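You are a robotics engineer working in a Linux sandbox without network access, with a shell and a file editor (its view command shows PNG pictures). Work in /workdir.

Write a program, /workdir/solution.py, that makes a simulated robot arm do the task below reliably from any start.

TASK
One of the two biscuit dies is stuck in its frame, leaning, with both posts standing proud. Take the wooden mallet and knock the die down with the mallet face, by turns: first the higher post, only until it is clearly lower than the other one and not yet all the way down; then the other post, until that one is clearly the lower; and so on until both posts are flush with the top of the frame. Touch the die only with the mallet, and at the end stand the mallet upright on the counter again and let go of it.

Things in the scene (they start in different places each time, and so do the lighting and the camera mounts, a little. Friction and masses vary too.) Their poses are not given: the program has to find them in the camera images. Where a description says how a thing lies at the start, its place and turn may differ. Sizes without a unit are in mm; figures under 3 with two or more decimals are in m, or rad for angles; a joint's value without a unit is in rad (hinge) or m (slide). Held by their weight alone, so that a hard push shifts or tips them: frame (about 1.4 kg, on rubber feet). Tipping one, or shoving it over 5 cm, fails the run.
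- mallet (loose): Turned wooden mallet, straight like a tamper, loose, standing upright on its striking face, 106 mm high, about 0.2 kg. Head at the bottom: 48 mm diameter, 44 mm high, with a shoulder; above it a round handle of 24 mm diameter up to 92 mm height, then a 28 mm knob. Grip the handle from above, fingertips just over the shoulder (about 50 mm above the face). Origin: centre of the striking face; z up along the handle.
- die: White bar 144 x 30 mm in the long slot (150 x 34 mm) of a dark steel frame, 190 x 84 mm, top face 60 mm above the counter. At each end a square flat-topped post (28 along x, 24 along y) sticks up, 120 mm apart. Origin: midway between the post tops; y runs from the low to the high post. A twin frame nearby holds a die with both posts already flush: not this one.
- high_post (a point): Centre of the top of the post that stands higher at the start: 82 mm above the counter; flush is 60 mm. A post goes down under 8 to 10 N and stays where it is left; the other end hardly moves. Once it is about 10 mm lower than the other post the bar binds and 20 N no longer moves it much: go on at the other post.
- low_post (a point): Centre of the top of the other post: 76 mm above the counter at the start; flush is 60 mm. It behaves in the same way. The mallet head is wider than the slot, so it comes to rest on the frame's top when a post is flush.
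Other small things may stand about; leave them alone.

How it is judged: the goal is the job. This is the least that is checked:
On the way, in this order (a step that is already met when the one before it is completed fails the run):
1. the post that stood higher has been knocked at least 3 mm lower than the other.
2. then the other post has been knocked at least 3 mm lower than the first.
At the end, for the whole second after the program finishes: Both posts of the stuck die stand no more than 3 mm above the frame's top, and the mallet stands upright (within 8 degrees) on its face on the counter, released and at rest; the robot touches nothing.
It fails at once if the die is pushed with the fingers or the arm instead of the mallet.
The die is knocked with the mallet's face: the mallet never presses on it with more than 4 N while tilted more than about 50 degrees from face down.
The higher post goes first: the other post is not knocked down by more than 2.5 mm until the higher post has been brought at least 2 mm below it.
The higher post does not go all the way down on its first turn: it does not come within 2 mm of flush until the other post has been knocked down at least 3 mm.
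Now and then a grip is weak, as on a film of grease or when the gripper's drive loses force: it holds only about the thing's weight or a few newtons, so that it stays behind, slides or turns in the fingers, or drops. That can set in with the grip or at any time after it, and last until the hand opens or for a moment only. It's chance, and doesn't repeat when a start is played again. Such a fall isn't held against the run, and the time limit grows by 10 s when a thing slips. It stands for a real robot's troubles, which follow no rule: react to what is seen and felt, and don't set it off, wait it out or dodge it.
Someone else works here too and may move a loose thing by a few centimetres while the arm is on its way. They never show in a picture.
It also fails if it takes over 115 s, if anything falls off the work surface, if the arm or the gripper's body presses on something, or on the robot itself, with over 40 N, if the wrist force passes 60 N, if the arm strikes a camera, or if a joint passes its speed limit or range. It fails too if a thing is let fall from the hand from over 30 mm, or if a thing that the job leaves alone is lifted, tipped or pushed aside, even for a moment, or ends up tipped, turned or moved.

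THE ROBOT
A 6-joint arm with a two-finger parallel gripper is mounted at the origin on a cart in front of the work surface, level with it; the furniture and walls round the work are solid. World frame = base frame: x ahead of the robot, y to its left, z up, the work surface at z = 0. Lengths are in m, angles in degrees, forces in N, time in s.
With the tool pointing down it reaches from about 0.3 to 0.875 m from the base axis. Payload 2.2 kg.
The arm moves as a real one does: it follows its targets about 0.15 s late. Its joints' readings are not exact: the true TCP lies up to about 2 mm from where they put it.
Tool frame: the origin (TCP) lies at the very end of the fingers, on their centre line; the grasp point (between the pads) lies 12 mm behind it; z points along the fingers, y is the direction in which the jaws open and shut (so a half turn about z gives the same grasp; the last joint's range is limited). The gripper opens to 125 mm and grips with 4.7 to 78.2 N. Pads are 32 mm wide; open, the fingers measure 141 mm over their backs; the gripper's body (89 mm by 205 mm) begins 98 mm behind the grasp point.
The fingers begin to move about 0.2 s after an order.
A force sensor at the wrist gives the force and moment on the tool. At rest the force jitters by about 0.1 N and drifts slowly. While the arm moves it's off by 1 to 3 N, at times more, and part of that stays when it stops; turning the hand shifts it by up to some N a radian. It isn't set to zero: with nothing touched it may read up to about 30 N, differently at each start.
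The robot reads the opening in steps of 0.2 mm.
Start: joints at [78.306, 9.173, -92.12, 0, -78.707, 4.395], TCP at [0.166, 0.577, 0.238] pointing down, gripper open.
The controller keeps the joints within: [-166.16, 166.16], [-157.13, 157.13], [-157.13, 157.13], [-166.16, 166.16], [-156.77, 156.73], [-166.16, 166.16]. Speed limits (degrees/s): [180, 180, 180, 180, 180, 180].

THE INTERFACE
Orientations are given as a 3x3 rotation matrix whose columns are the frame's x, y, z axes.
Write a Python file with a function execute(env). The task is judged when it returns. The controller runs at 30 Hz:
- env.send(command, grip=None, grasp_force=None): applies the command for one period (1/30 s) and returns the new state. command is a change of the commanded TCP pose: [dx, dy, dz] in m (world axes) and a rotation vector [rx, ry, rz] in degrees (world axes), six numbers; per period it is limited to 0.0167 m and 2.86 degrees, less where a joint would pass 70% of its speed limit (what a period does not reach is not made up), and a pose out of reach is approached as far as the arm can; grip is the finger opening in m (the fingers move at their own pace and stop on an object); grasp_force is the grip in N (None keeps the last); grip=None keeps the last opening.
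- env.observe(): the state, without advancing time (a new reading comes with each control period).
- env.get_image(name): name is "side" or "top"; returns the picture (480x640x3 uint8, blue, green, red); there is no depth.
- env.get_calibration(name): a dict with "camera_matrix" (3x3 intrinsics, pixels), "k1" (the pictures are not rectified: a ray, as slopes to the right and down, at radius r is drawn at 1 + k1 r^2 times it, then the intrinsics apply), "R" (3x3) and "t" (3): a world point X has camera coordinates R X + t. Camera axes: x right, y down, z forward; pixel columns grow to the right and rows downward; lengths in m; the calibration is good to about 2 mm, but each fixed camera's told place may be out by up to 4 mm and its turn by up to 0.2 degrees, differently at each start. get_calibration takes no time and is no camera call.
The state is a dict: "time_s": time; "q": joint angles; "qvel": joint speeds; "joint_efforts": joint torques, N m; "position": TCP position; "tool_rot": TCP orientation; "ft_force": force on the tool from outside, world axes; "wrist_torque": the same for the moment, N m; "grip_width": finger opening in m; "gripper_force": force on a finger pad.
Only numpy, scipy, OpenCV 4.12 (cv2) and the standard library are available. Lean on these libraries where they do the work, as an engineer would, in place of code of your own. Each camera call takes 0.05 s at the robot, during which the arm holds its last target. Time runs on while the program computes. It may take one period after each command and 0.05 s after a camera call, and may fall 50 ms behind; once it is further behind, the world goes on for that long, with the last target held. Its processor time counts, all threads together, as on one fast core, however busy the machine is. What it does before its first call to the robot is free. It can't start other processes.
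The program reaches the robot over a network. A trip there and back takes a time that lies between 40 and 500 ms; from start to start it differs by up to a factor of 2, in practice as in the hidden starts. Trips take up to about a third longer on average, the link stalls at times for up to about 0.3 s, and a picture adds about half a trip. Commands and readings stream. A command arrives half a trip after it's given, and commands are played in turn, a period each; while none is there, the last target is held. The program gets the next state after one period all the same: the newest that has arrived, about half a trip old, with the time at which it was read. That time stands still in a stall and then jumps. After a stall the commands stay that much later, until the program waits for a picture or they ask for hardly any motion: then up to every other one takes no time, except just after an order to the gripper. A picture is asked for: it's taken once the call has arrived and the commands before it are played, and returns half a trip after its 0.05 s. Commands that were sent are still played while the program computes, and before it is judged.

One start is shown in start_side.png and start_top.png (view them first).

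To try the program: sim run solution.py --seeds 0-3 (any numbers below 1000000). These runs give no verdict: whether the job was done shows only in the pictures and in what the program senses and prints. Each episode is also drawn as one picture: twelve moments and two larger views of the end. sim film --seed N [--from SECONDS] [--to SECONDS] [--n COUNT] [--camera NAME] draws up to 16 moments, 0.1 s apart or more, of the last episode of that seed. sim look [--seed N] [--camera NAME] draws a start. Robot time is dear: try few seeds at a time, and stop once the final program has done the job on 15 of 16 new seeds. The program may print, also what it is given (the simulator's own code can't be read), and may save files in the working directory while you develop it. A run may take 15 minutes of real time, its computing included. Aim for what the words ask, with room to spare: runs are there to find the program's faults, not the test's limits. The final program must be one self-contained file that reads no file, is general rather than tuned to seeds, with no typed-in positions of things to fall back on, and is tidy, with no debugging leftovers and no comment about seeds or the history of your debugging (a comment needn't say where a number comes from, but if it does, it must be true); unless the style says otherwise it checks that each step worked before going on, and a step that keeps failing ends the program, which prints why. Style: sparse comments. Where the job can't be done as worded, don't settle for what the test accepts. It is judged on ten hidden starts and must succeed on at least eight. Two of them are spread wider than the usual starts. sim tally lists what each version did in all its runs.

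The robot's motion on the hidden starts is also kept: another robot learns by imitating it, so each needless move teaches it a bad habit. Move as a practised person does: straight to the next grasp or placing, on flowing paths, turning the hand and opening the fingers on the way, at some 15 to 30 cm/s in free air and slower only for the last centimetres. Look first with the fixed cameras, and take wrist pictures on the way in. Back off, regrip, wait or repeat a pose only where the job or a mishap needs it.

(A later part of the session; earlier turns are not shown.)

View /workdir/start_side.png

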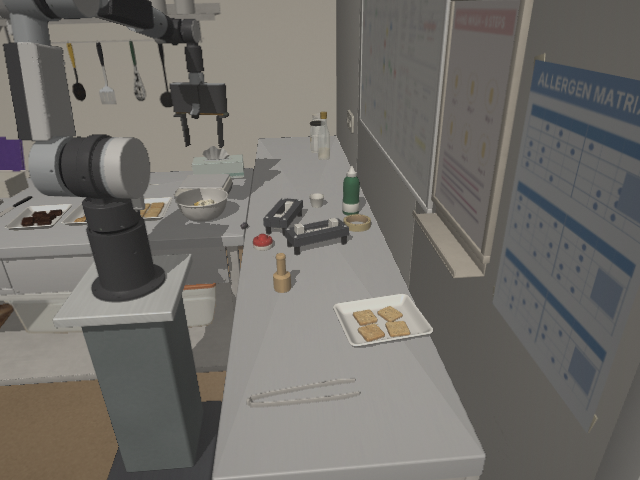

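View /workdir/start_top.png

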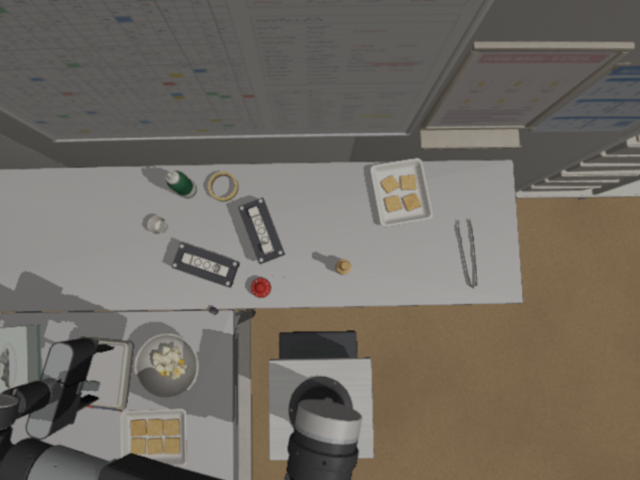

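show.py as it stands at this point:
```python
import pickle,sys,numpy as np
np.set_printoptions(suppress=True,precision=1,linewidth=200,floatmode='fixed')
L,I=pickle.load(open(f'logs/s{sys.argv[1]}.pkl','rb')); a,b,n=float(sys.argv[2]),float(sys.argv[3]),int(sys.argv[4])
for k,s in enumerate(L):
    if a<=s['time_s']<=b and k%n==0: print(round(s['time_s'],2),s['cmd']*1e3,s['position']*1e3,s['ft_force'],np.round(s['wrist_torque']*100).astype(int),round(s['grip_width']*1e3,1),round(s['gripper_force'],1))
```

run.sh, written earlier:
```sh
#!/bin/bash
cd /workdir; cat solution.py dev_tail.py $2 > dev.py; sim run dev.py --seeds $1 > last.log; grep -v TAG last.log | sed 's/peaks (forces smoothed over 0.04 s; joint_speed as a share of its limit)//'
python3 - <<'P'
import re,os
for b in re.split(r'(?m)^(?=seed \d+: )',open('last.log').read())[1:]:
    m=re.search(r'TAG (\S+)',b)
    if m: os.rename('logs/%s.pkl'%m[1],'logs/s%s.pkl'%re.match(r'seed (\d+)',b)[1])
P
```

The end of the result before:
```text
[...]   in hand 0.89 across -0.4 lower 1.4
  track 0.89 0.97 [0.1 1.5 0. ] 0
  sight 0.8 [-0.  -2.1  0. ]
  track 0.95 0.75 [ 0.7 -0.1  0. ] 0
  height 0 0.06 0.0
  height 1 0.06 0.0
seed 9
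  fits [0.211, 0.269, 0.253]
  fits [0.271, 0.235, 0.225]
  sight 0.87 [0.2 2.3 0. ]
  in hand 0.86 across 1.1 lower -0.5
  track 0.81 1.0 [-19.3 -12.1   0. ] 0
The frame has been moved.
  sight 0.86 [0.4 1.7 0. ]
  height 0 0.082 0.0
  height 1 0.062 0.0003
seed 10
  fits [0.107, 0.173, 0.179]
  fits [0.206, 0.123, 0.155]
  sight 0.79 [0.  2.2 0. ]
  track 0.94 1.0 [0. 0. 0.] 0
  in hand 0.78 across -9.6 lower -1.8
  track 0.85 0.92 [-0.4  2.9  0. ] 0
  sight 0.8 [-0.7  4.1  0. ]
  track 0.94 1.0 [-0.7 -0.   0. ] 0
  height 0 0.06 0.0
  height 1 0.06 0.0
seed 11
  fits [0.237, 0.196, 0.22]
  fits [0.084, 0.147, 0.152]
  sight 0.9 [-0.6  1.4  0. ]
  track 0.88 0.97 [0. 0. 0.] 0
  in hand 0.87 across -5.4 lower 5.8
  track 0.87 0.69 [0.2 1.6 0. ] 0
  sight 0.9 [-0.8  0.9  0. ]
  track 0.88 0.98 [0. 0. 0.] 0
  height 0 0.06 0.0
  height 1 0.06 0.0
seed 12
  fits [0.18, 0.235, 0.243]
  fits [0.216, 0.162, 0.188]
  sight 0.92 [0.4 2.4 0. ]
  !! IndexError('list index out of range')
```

```bash
cd /workdir; cat > m_drop.py <<'E'
def _meddle(s,grip):
    held=[q for q in s.L if q['gripper_force']>10]
    if not hasattr(s,'t0') and held and np.linalg.norm((s.p-held[0]['cmd'])[:2])>0.09: s.t0=len(s.L)
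    if hasattr(s,'t0') and len(s.L)==s.t0: return .034
    if hasattr(s,'t0') and len(s.L)==s.t0+6: return 0.
    return grip
E
./run.sh 13-15 m_drop.py | grep -v -e survey -e fits
```

```text
seed 13: stopped at 17.86 s: the force at the wrist passed 60 N (17.86 s, 1.31 s of it while the program computed)
  : {'wrist_N': 64.95, 'joint_speed': 0.19}; upsets: ['frame was moved 32 mm at 10.5 s']
  printed:
      sight 0.92 [-0.5  2.1  0. ]
    Mishap: the mallet slips in the fingers.
      sight 0.14 [104.5  63.8   0. ]
      track 0.94 1.0 [-18.2 -26.2   0. ] 0
    The frame has been moved.
      fallen [np.float64(-0.59), np.float64(-0.82), np.float64(-0.77), np.float64(-0.77), np.float64(-0.77)] [0.707 0.094 0.024 2.757 1.571]
    The mallet has fallen over.
      grip 6.0:36.2/0 6.0:27.4/0 6.1:24.8/20 6.1:24.6/20 7.8:25.0/0 7.8:28.8/0 7.8:31.3/0 7.8:32.5/0 7.9:33.3/0 7.9:33.7/0 7.9:33.9/0 8.0:30.7/0 8.0:24.6/0 8.0:18.9/0 8.1:10.6/0 8.1:2.6/0 8.2:1.4/0 8.2:0.6/0 8.2:0.4/0
seed 14: ran (52.11 s, 1.61 s of it while the program computed)
  : {'wrist_N': 16.92, 'joint_speed': 0.52}
  printed:
      sight 0.84 [-0.5  3.1  0. ]
    Mishap: the mallet slips in the fingers.
      sight 0.51 [ 3.1 70.3  0. ]
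      track 0.95 1.0 [0. 0. 0.] 0
      fallen [np.float64(-0.58), np.float64(-0.88), np.float64(-0.8), np.float64(-0.83), np.float64(-0.84)] [ 0.441 -0.058  0.024  4.643  1.571]
    The mallet has fallen over.
      down at -5.3 force 3.1
      sight 0.88 [-1.1  3.9  0. ]
      in hand 0.89 across -3.9 lower 0.7
      track 0.86 0.98 [-0.9 -4.3  0. ] 0
      touch 82.8 expected 82.0
    Post 1 is down to 68 mm.
        moved z 120.9 reach 51.1
      touch 77.0 expected 76.0
    Post 2 is down to 60 mm.
        stopped z 111.2 reach 51.2
      touch 67.7 expected 68.0
    Post 1 is down to 60 mm.
        stopped z 110.8 reach 50.8
      down at 0.8 force 3.1
      sight 0.87 [-1.2  4.3  0. ]
      height 0 0.06 0.0
      height 1 0.06 0.0
    Both posts are flush and the mallet stands on the counter.
      grip 5.8:36.2/0 5.8:27.4/1 5.9:24.8/20 5.9:24.6/20 7.4:26.6/0 7.5:30.3/0 7.5:32.1/0 7.5:33.1/0 7.6:33.5/0 7.6:33.7/0 7.6:32.9/0 7.7:18.9/0 7.7:10.6/0 7.8:5.3/0 7.8:3.2/0 7.8:1.6/0 7.9:0.8/0 7.9:0.4/0 18.7:34.9/0 18.8:23.6/20 35.8:31.9/0 35.8:25.0/20 35.9:24.6/20
seed 15: ran (46.5 s, 1.59 s of it while the program computed)
  : {'wrist_N': 37.43, 'joint_speed': 0.21}
  printed:
      sight 0.9 [-0.1  1.4  0. ]
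      track 0.91 0.97 [ 0.8 -0.1  0. ] 0
    Mishap: the mallet slips in the fingers.
      down at -2.6 force 2.6
      in hand 0.53 across -10.8 lower -19.3
      track 0.79 0.9 [ 0.5 -1.9  0. ] 0
    Mishap: the mallet slips in the fingers.
      down at 46.5 force 14.0
    Mishap: the fingers missed the handle.
      sight 0.87 [-38.6  -7.3   0. ]
      track 0.91 1.0 [ 0.8 -0.1  0. ] 0
      fallen [np.float64(-0.87), np.float64(-0.6), np.float64(-0.82), np.float64(-0.82), np.float64(-0.82)] [ 0.497 -0.046  0.03   0.     0.   ]
      in hand 0.79 across -0.8 lower 4.2
      track 0.87 0.83 [1.3 3.5 0. ] 0
      touch 84.9 expected 82.0
    Post 1 is down to 68 mm.
        moved z 118.3 reach 48.6
      touch 77.2 expected 76.0
    Post 2 is down to 60 mm.
        stopped z 107.5 reach 47.5
      touch 69.7 expected 68.0
    Post 1 is down to 60 mm.
        stopped z 107.5 reach 47.5
      down at 1.3 force 5.1
      sight 0.88 [-1.7 -6.1  0. ]
      track 0.9 1.0 [ 0.8 -0.1  0. ] 0
      height 0 0.06 0.0
      height 1 0.06 0.0
    Both posts are flush and the mallet stands on the counter.
      grip 6.0:38.4/0 6.0:34.1/0 6.1:25.2/12 6.1:24.6/20 6.3:25.0/8 6.3:25.2/6 6.3:25.4/5 11.7:38.4/0 11.7:34.1/0 11.8:25.2/11 11.8:24.6/20 13.4:26.6/0 14.1:25.4/20 19.0:36.2/0 19.0:27.4/0 19.1:20.7/0 19.1:11.6/0 19.1:6.9/0 19.1:4.1/0 19.2:2.0/0 19.2:0.6/0 19.3:0.4/0 30.7:34.1/0 30.7:25.2/12 30.8:24.6/20
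seed 13 drawn, picture: /workdir/pics/film_36_13.png
seed 14 drawn, picture: /workdir/pics/film_36_14.png
seed 15 drawn, picture: /workdir/pics/film_36_15.png
3 run
```

View /workdir/pics/film_36_13.png

View /workdir/pics/film_36_14.png

```bash
cd /workdir; python3 show.py 15 6 20 5; sim film --seed 15 --from 12.5 --to 20 --n 16 --camera side
```

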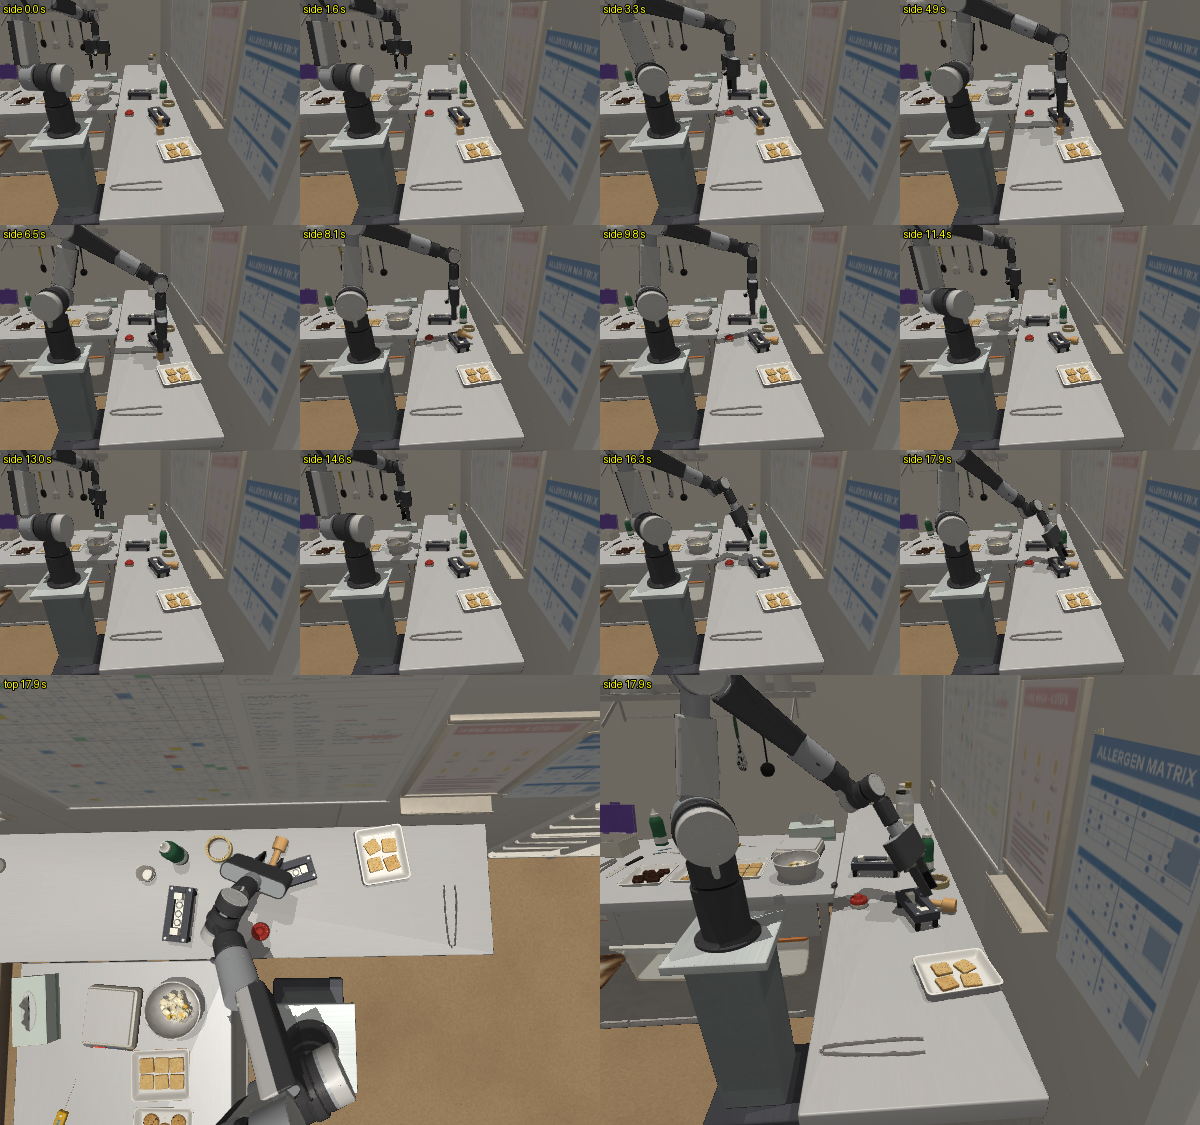

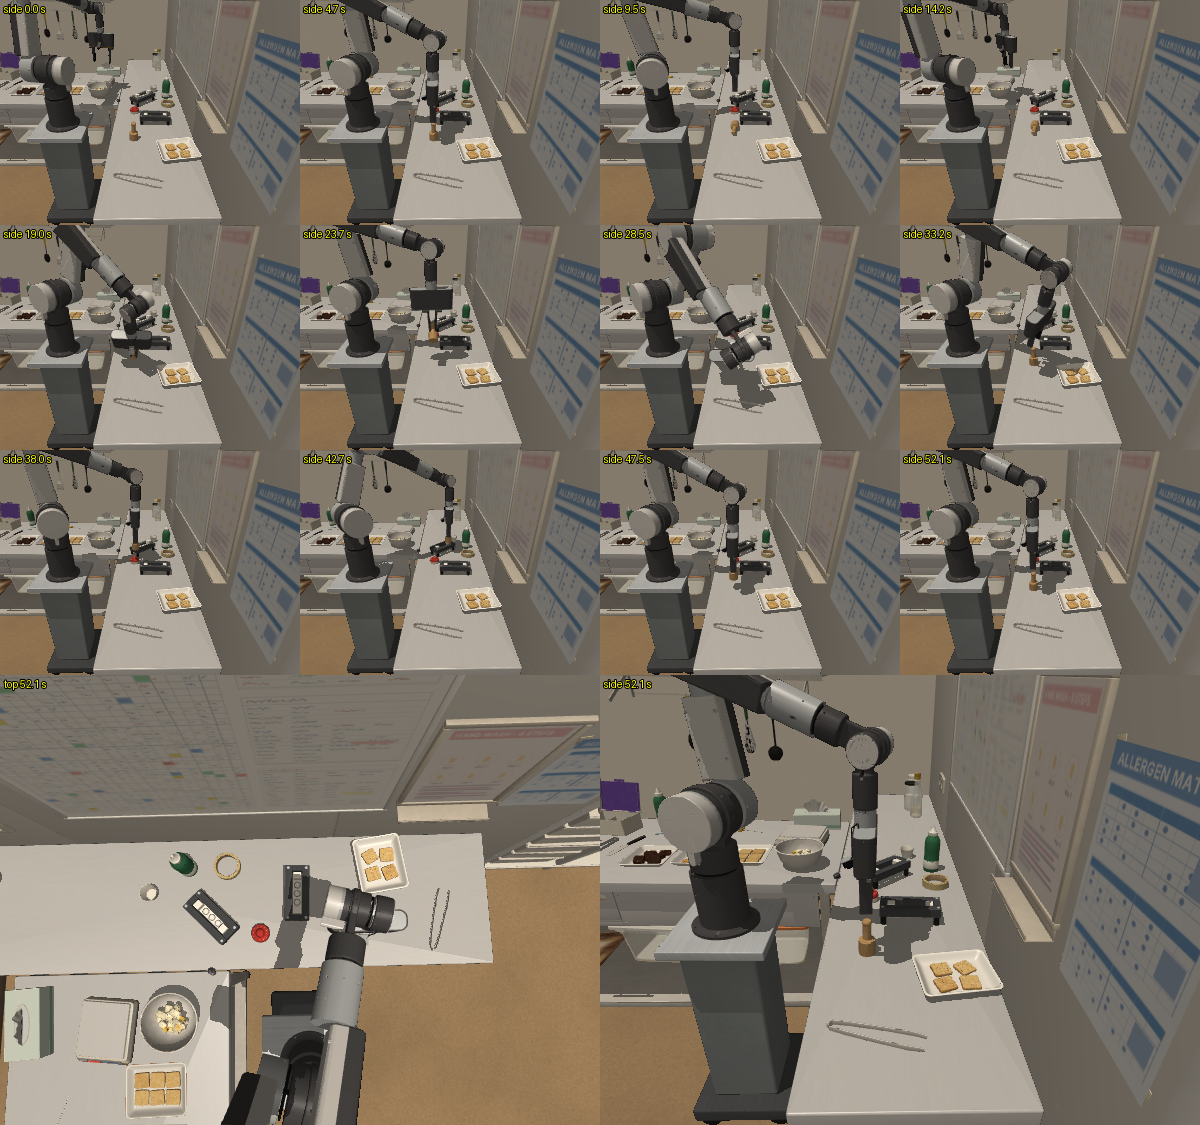

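```text
6.08 [535.2 -37.9  49.5] [535.9 -38.5  50.6] [-0.7 -5.3  3.8] [12 -7 -9] 25.2 12.1
6.25 [535.2 -37.9  54.0] [536.0 -38.4  50.5] [-0.1 -4.0  4.1] [ 12 -16 -10] 24.6 20.0
6.42 [535.2 -37.9  71.7] [535.8 -38.5  50.3] [-0.4 -4.3  4.2] [  3 -14  -9] 25.4 5.2
6.57 [535.2 -37.9  74.4] [535.7 -38.5  50.1] [-0.3 -4.1  3.8] [  4 -16  -8] 25.4 5.2
6.57 [535.2 -37.9  74.4] [535.7 -38.5  50.1] [-0.3 -4.1  3.8] [  4 -16  -8] 25.4 5.2
6.89 [535.2 -37.9  74.4] [537.0 -38.5  72.5] [ 0.0 -3.7  4.8] [  6 -16  -8] 25.4 5.2
7.09 [535.2 -37.9  74.4] [535.2 -38.4  73.9] [ 0.1 -3.7  3.0] [  8 -19  -8] 25.4 5.2
7.26 [535.2 -37.9  74.4] [534.8 -38.5  74.3] [-0.3 -4.2  3.0] [  8 -10  -9] 25.4 5.2
7.39 [535.2 -37.9  69.4] [535.0 -38.4  74.5] [-0.5 -4.3  2.9] [ 6 -4 -8] 25.4 5.2
7.59 [535.2 -37.9  64.4] [535.2 -38.4  74.8] [-0.6 -4.2  3.1] [ 7 -6 -9] 25.4 5.2
7.72 [535.2 -37.9  59.4] [536.1 -38.4  74.4] [-0.7 -4.5  4.1] [ 4 -1 -9] 25.4 5.2
7.91 [535.2 -37.9  54.4] [537.1 -38.4  69.8] [ 0.3 -4.5  4.4] [  4 -14  -8] 25.4 5.2
8.08 [535.2 -37.9  49.5] [535.9 -38.4  63.7] [-0.7 -3.6  4.3] [  5 -12  -9] 25.4 5.2
8.26 [535.2 -37.9  49.5] [535.6 -38.4  58.1] [-0.4 -3.8  4.3] [ 10 -12  -8] 25.4 5.2
8.43 [535.2 -37.9  49.5] [535.6 -38.4  53.1] [-0.6 -4.0  4.0] [ 10 -11  -9] 25.4 5.2
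8.58 [535.2 -37.9  49.3] [535.1 -38.4  50.1] [-0.7 -4.0  3.9] [ 7 -9 -9] 25.4 5.2
8.75 [535.2 -37.9  48.6] [535.3 -38.4  50.1] [-0.8 -3.9  3.9] [ 9 -2 -9] 25.4 5.2
8.92 [535.2 -37.9  48.0] [535.4 -38.4  50.0] [-0.8 -4.1  3.9] [10  0 -9] 25.4 5.2
9.08 [535.2 -37.9  47.7] [535.8 -38.3  49.6] [-0.3 -3.9  4.1] [  8 -10  -9] 25.4 5.2
9.18 [535.2 -37.9  47.2] [535.8 -38.4  49.2] [-0.2 -3.8  4.3] [  7 -14  -8] 25.4 5.2
9.39 [535.2 -37.9  47.2] [535.6 -38.3  48.5] [-0.3 -3.9  4.0] [  8 -13  -9] 25.4 5.2
9.54 [535.2 -37.9  46.5] [535.5 -38.4  48.2] [-0.3 -3.9  4.2] [  8 -13  -9] 25.4 5.2
9.74 [535.2 -37.9  46.1] [535.5 -38.4  48.0] [-0.5 -4.1  4.2] [  9 -13  -8] 25.4 5.2
9.93 [535.2 -37.9  45.6] [535.4 -38.3  47.6] [-0.5 -3.8  4.2] [  9 -11  -9] 25.4 5.2
10.09 [535.2 -37.9  45.1] [535.5 -38.4  47.0] [-0.6 -3.5  5.6] [ 8 -9 -8] 25.4 5.5
10.26 [535.2 -37.9  45.4] [535.8 -38.4  46.9] [-0.9 -3.9  7.6] [ 1  2 -8] 25.4 5.5
10.41 [535.2 -37.9  45.9] [536.4 -38.5  46.8] [-1.1 -3.8  9.7] [ 1  2 -8] 25.6 5.5
10.58 [535.2 -37.9  45.9] [536.7 -38.5  46.8] [-0.8 -3.6 10.9] [ 2  2 -8] 25.8 5.3
10.74 [535.2 -37.9  45.9] [536.7 -38.5  46.8] [-0.8 -3.7 10.9] [ 4  1 -8] 25.8 5.2
10.87 [535.2 -37.9  45.9] [536.7 -37.8  46.6] [-0.3 -1.2  8.8] [ 53 -16  -8] 38.8 2.6
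11.09 [535.2 -37.9  49.5] [536.4 -38.3  46.4] [-0.6 -2.9  8.9] [ 21 -12  -8] 63.6 2.4
11.26 [535.2 -37.9  49.5] [536.4 -38.2  46.4] [-0.4 -2.6  9.1] [ 23 -14  -9] 64.0 2.5
11.43 [535.2 -37.9  49.5] [535.1 -38.3  46.6] [ 0.2 -4.0  3.6] [  9 -13 -10] 64.0 0.0
11.58 [535.2 -37.9  49.5] [534.6 -38.3  48.6] [ 0.2 -4.0  4.3] [ 11 -15  -8] 64.0 0.0
11.73 [535.2 -37.9  49.5] [534.2 -38.3  48.8] [ 0.1 -4.1  3.4] [ 10 -17 -10] 34.1 0.1
11.87 [535.2 -37.9  51.7] [534.0 -38.4  48.8] [-0.3 -4.9  1.9] [  1 -13  -8] 24.6 20.0
12.08 [535.2 -37.9  70.5] [534.9 -38.2  49.4] [-0.5 -3.7  1.0] [ 13 -14 -10] 24.6 20.0
12.24 [535.2 -37.9 108.3] [534.9 -38.2  50.2] [ 0.0 -3.9  0.7] [ 14 -15  -9] 24.6 20.0
12.39 [537.1 -36.3 144.0] [533.9 -38.2  58.7] [-0.2 -3.9  0.6] [ 11 -10  -9] 24.6 20.0
12.59 [548.4 -26.6 161.0] [535.0 -38.2  94.2] [-1.3 -3.3 -0.1] [ 12 -10  -9] 24.6 20.0
12.75 [572.4  -5.9 163.6] [537.8 -38.2 131.4] [ 0.4 -3.2  2.5] [  4 -12  -9] 24.6 20.0
12.92 [607.0  23.8 160.7] [544.0 -32.8 155.4] [-0.6 -4.9  0.8] [ 4 -8 -9] 24.6 20.0
13.08 [641.7  53.6 157.8] [557.9 -20.1 164.2] [-1.8 -5.7  2.2] [-3  8 -9] 24.6 20.0
13.24 [666.9  75.3 155.7] [582.6   1.8 163.1] [-0.2 -5.4  2.2] [  5  -6 -10] 24.6 20.0
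13.41 [677.5  84.4 154.8] [616.4  31.1 159.5] [-1.3 -3.5  0.3] [ 11 -12  -9] 24.6 20.0
14.16 [678.0  84.8 151.1] [677.7  83.5 154.8] [-1.3 -5.4  6.9] [-45  23  -7] 25.4 20.0
14.28 [678.0  84.8 152.6] [677.8  83.7 154.8] [-1.2 -5.4  6.6] [-43  21  -5] 25.4 20.0
14.5 [677.9  84.7 171.5] [678.5  84.1 154.7] [-1.7 -5.6  7.4] [-43  28  -6] 25.4 20.0
14.66 [670.6  78.5 193.9] [680.1  84.6 154.4] [-1.1 -5.5 10.8] [-40  23  -5] 25.4 20.0
14.83 [651.6  62.2 201.8] [675.1  85.2 157.3] [-1.6 -3.4 -1.5] [11 12 -9] 25.4 20.0
15.01 [619.0  34.1 201.8] [675.7  84.5 185.0] [ 1.2 -2.1  2.8] [ 29 -27  -9] 25.4 20.0
15.14 [583.8   3.9 201.8] [668.2  75.4 200.1] [ 2.2 -2.8  3.4] [ 19 -35  -9] 25.4 20.0
15.33 [554.5 -21.3 201.0] [636.7  49.5 203.6] [ 0.8 -3.7  2.0] [ 17 -21 -10] 25.4 20.0
15.45 [539.5 -34.2 189.1] [613.3  29.0 204.6] [ 0.0 -3.7  3.1] [ 13 -18  -8] 25.4 20.0
15.67 [535.2 -37.9 165.4] [569.6  -8.7 205.4] [-2.9 -4.3 -0.2] [ 3 -4 -9] 25.4 20.0
15.84 [535.2 -37.9 145.6] [547.6 -28.5 199.9] [-0.5 -3.5  1.8] [ 4 -7 -9] 25.4 20.0
15.97 [535.2 -37.9 125.7] [539.7 -35.6 185.5] [-0.6 -5.8  2.5] [  6 -11  -8] 25.4 20.0
16.18 [535.2 -37.9 105.9] [536.0 -37.7 157.3] [-0.6 -4.0  0.4] [ 11 -14  -9] 25.4 20.0
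16.34 [535.2 -37.9  94.8] [535.9 -37.9 136.7] [-0.1 -2.7  0.3] [ 12 -18  -8] 25.4 20.0
16.5 [535.2 -37.9  89.8] [535.8 -38.1 117.7] [-1.1 -2.9  0.7] [ 14 -17  -8] 25.4 20.0
16.67 [535.2 -37.9  84.8] [534.8 -38.3 100.2] [-0.8 -4.0  0.5] [ 13 -17  -8] 25.4 20.0
16.78 [535.2 -37.9  79.8] [535.2 -38.3  95.0] [-0.7 -3.6  0.7] [ 14 -14 -10] 25.4 20.0
16.98 [535.2 -37.9  81.7] [540.4 -38.9  94.2] [-0.9 -3.2 25.0] [ 50  33 -10] 25.4 20.0
17.12 [535.2 -37.9  92.6] [544.6 -39.4  94.0] [ 0.1 -2.2 36.1] [ 51  19 -10] 25.4 20.0
17.32 [535.2 -37.9  93.3] [548.5 -40.1  91.8] [ 0.8 -3.6 40.0] [ 29 -26 -10] 25.4 20.0
17.5 [535.2 -37.9  93.3] [540.7 -39.8  92.1] [-1.0 -5.3 13.2] [-6  5 -9] 25.4 20.0
17.62 [535.2 -37.9  93.3] [537.2 -39.1  92.4] [-0.4 -3.8  1.4] [ 14 -23  -8] 25.4 20.0
17.83 [535.2 -37.9  93.3] [535.9 -38.6  93.4] [-0.1 -3.8  3.3] [ 12 -12  -8] 53.0 0.0
18.01 [535.2 -37.9  82.6] [535.6 -38.5  93.6] [-0.3 -3.7  3.9] [ 11 -11 -10] 63.6 0.0
18.17 [535.2 -37.9  63.3] [535.5 -38.4  93.7] [-0.3 -3.9  3.7] [ 12 -11 -10] 64.0 0.0
18.32 [535.2 -37.9  50.2] [536.4 -38.4  92.7] [-0.7 -4.2  4.8] [ 12 -11  -9] 64.0 0.0
18.48 [535.2 -37.9  49.5] [535.8 -38.4  76.9] [ 0.2 -3.9  3.6] [ 12 -10  -8] 64.0 0.0
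18.66 [535.2 -37.9  49.5] [534.4 -38.3  57.0] [-0.1 -3.6  3.0] [ 12 -11 -10] 64.0 0.0
18.79 [535.2 -37.9  49.5] [534.4 -38.3  50.6] [-0.7 -3.7  3.1] [ 11 -10  -9] 64.0 0.0
19.0 [535.2 -37.9  49.5] [535.7 -38.3  50.4] [-0.6 -4.0  3.5] [ 13 -11  -8] 36.2 0.0
19.14 [535.2 -37.9  49.5] [536.0 -38.3  50.5] [-0.5 -3.7  3.5] [ 12 -12  -8] 4.1 0.0
19.31 [535.2 -37.9  49.5] [535.7 -38.3  50.3] [-0.6 -3.7  3.4] [ 12 -10  -9] 0.4 0.0
19.45 [535.2 -37.9  50.3] [535.5 -38.3  50.1] [-0.5 -3.8  3.4] [ 12 -12  -8] 0.4 0.0
19.66 [535.2 -37.9  64.0] [535.5 -38.3  50.0] [-0.7 -3.7  3.4] [ 12 -12  -8] 0.4 0.0
19.8 [535.2 -37.9  83.4] [535.5 -38.3  50.0] [-0.5 -3.6  3.7] [ 12 -12  -7] 0.4 0.0
19.99 [535.2 -37.9 102.7] [532.4 -38.3  54.7] [-1.5 -3.3  2.7] [12 -3 -9] 0.4 0.0
picture: /workdir/pics/part_1_15.png
```

View /workdir/pics/part_1_15.png

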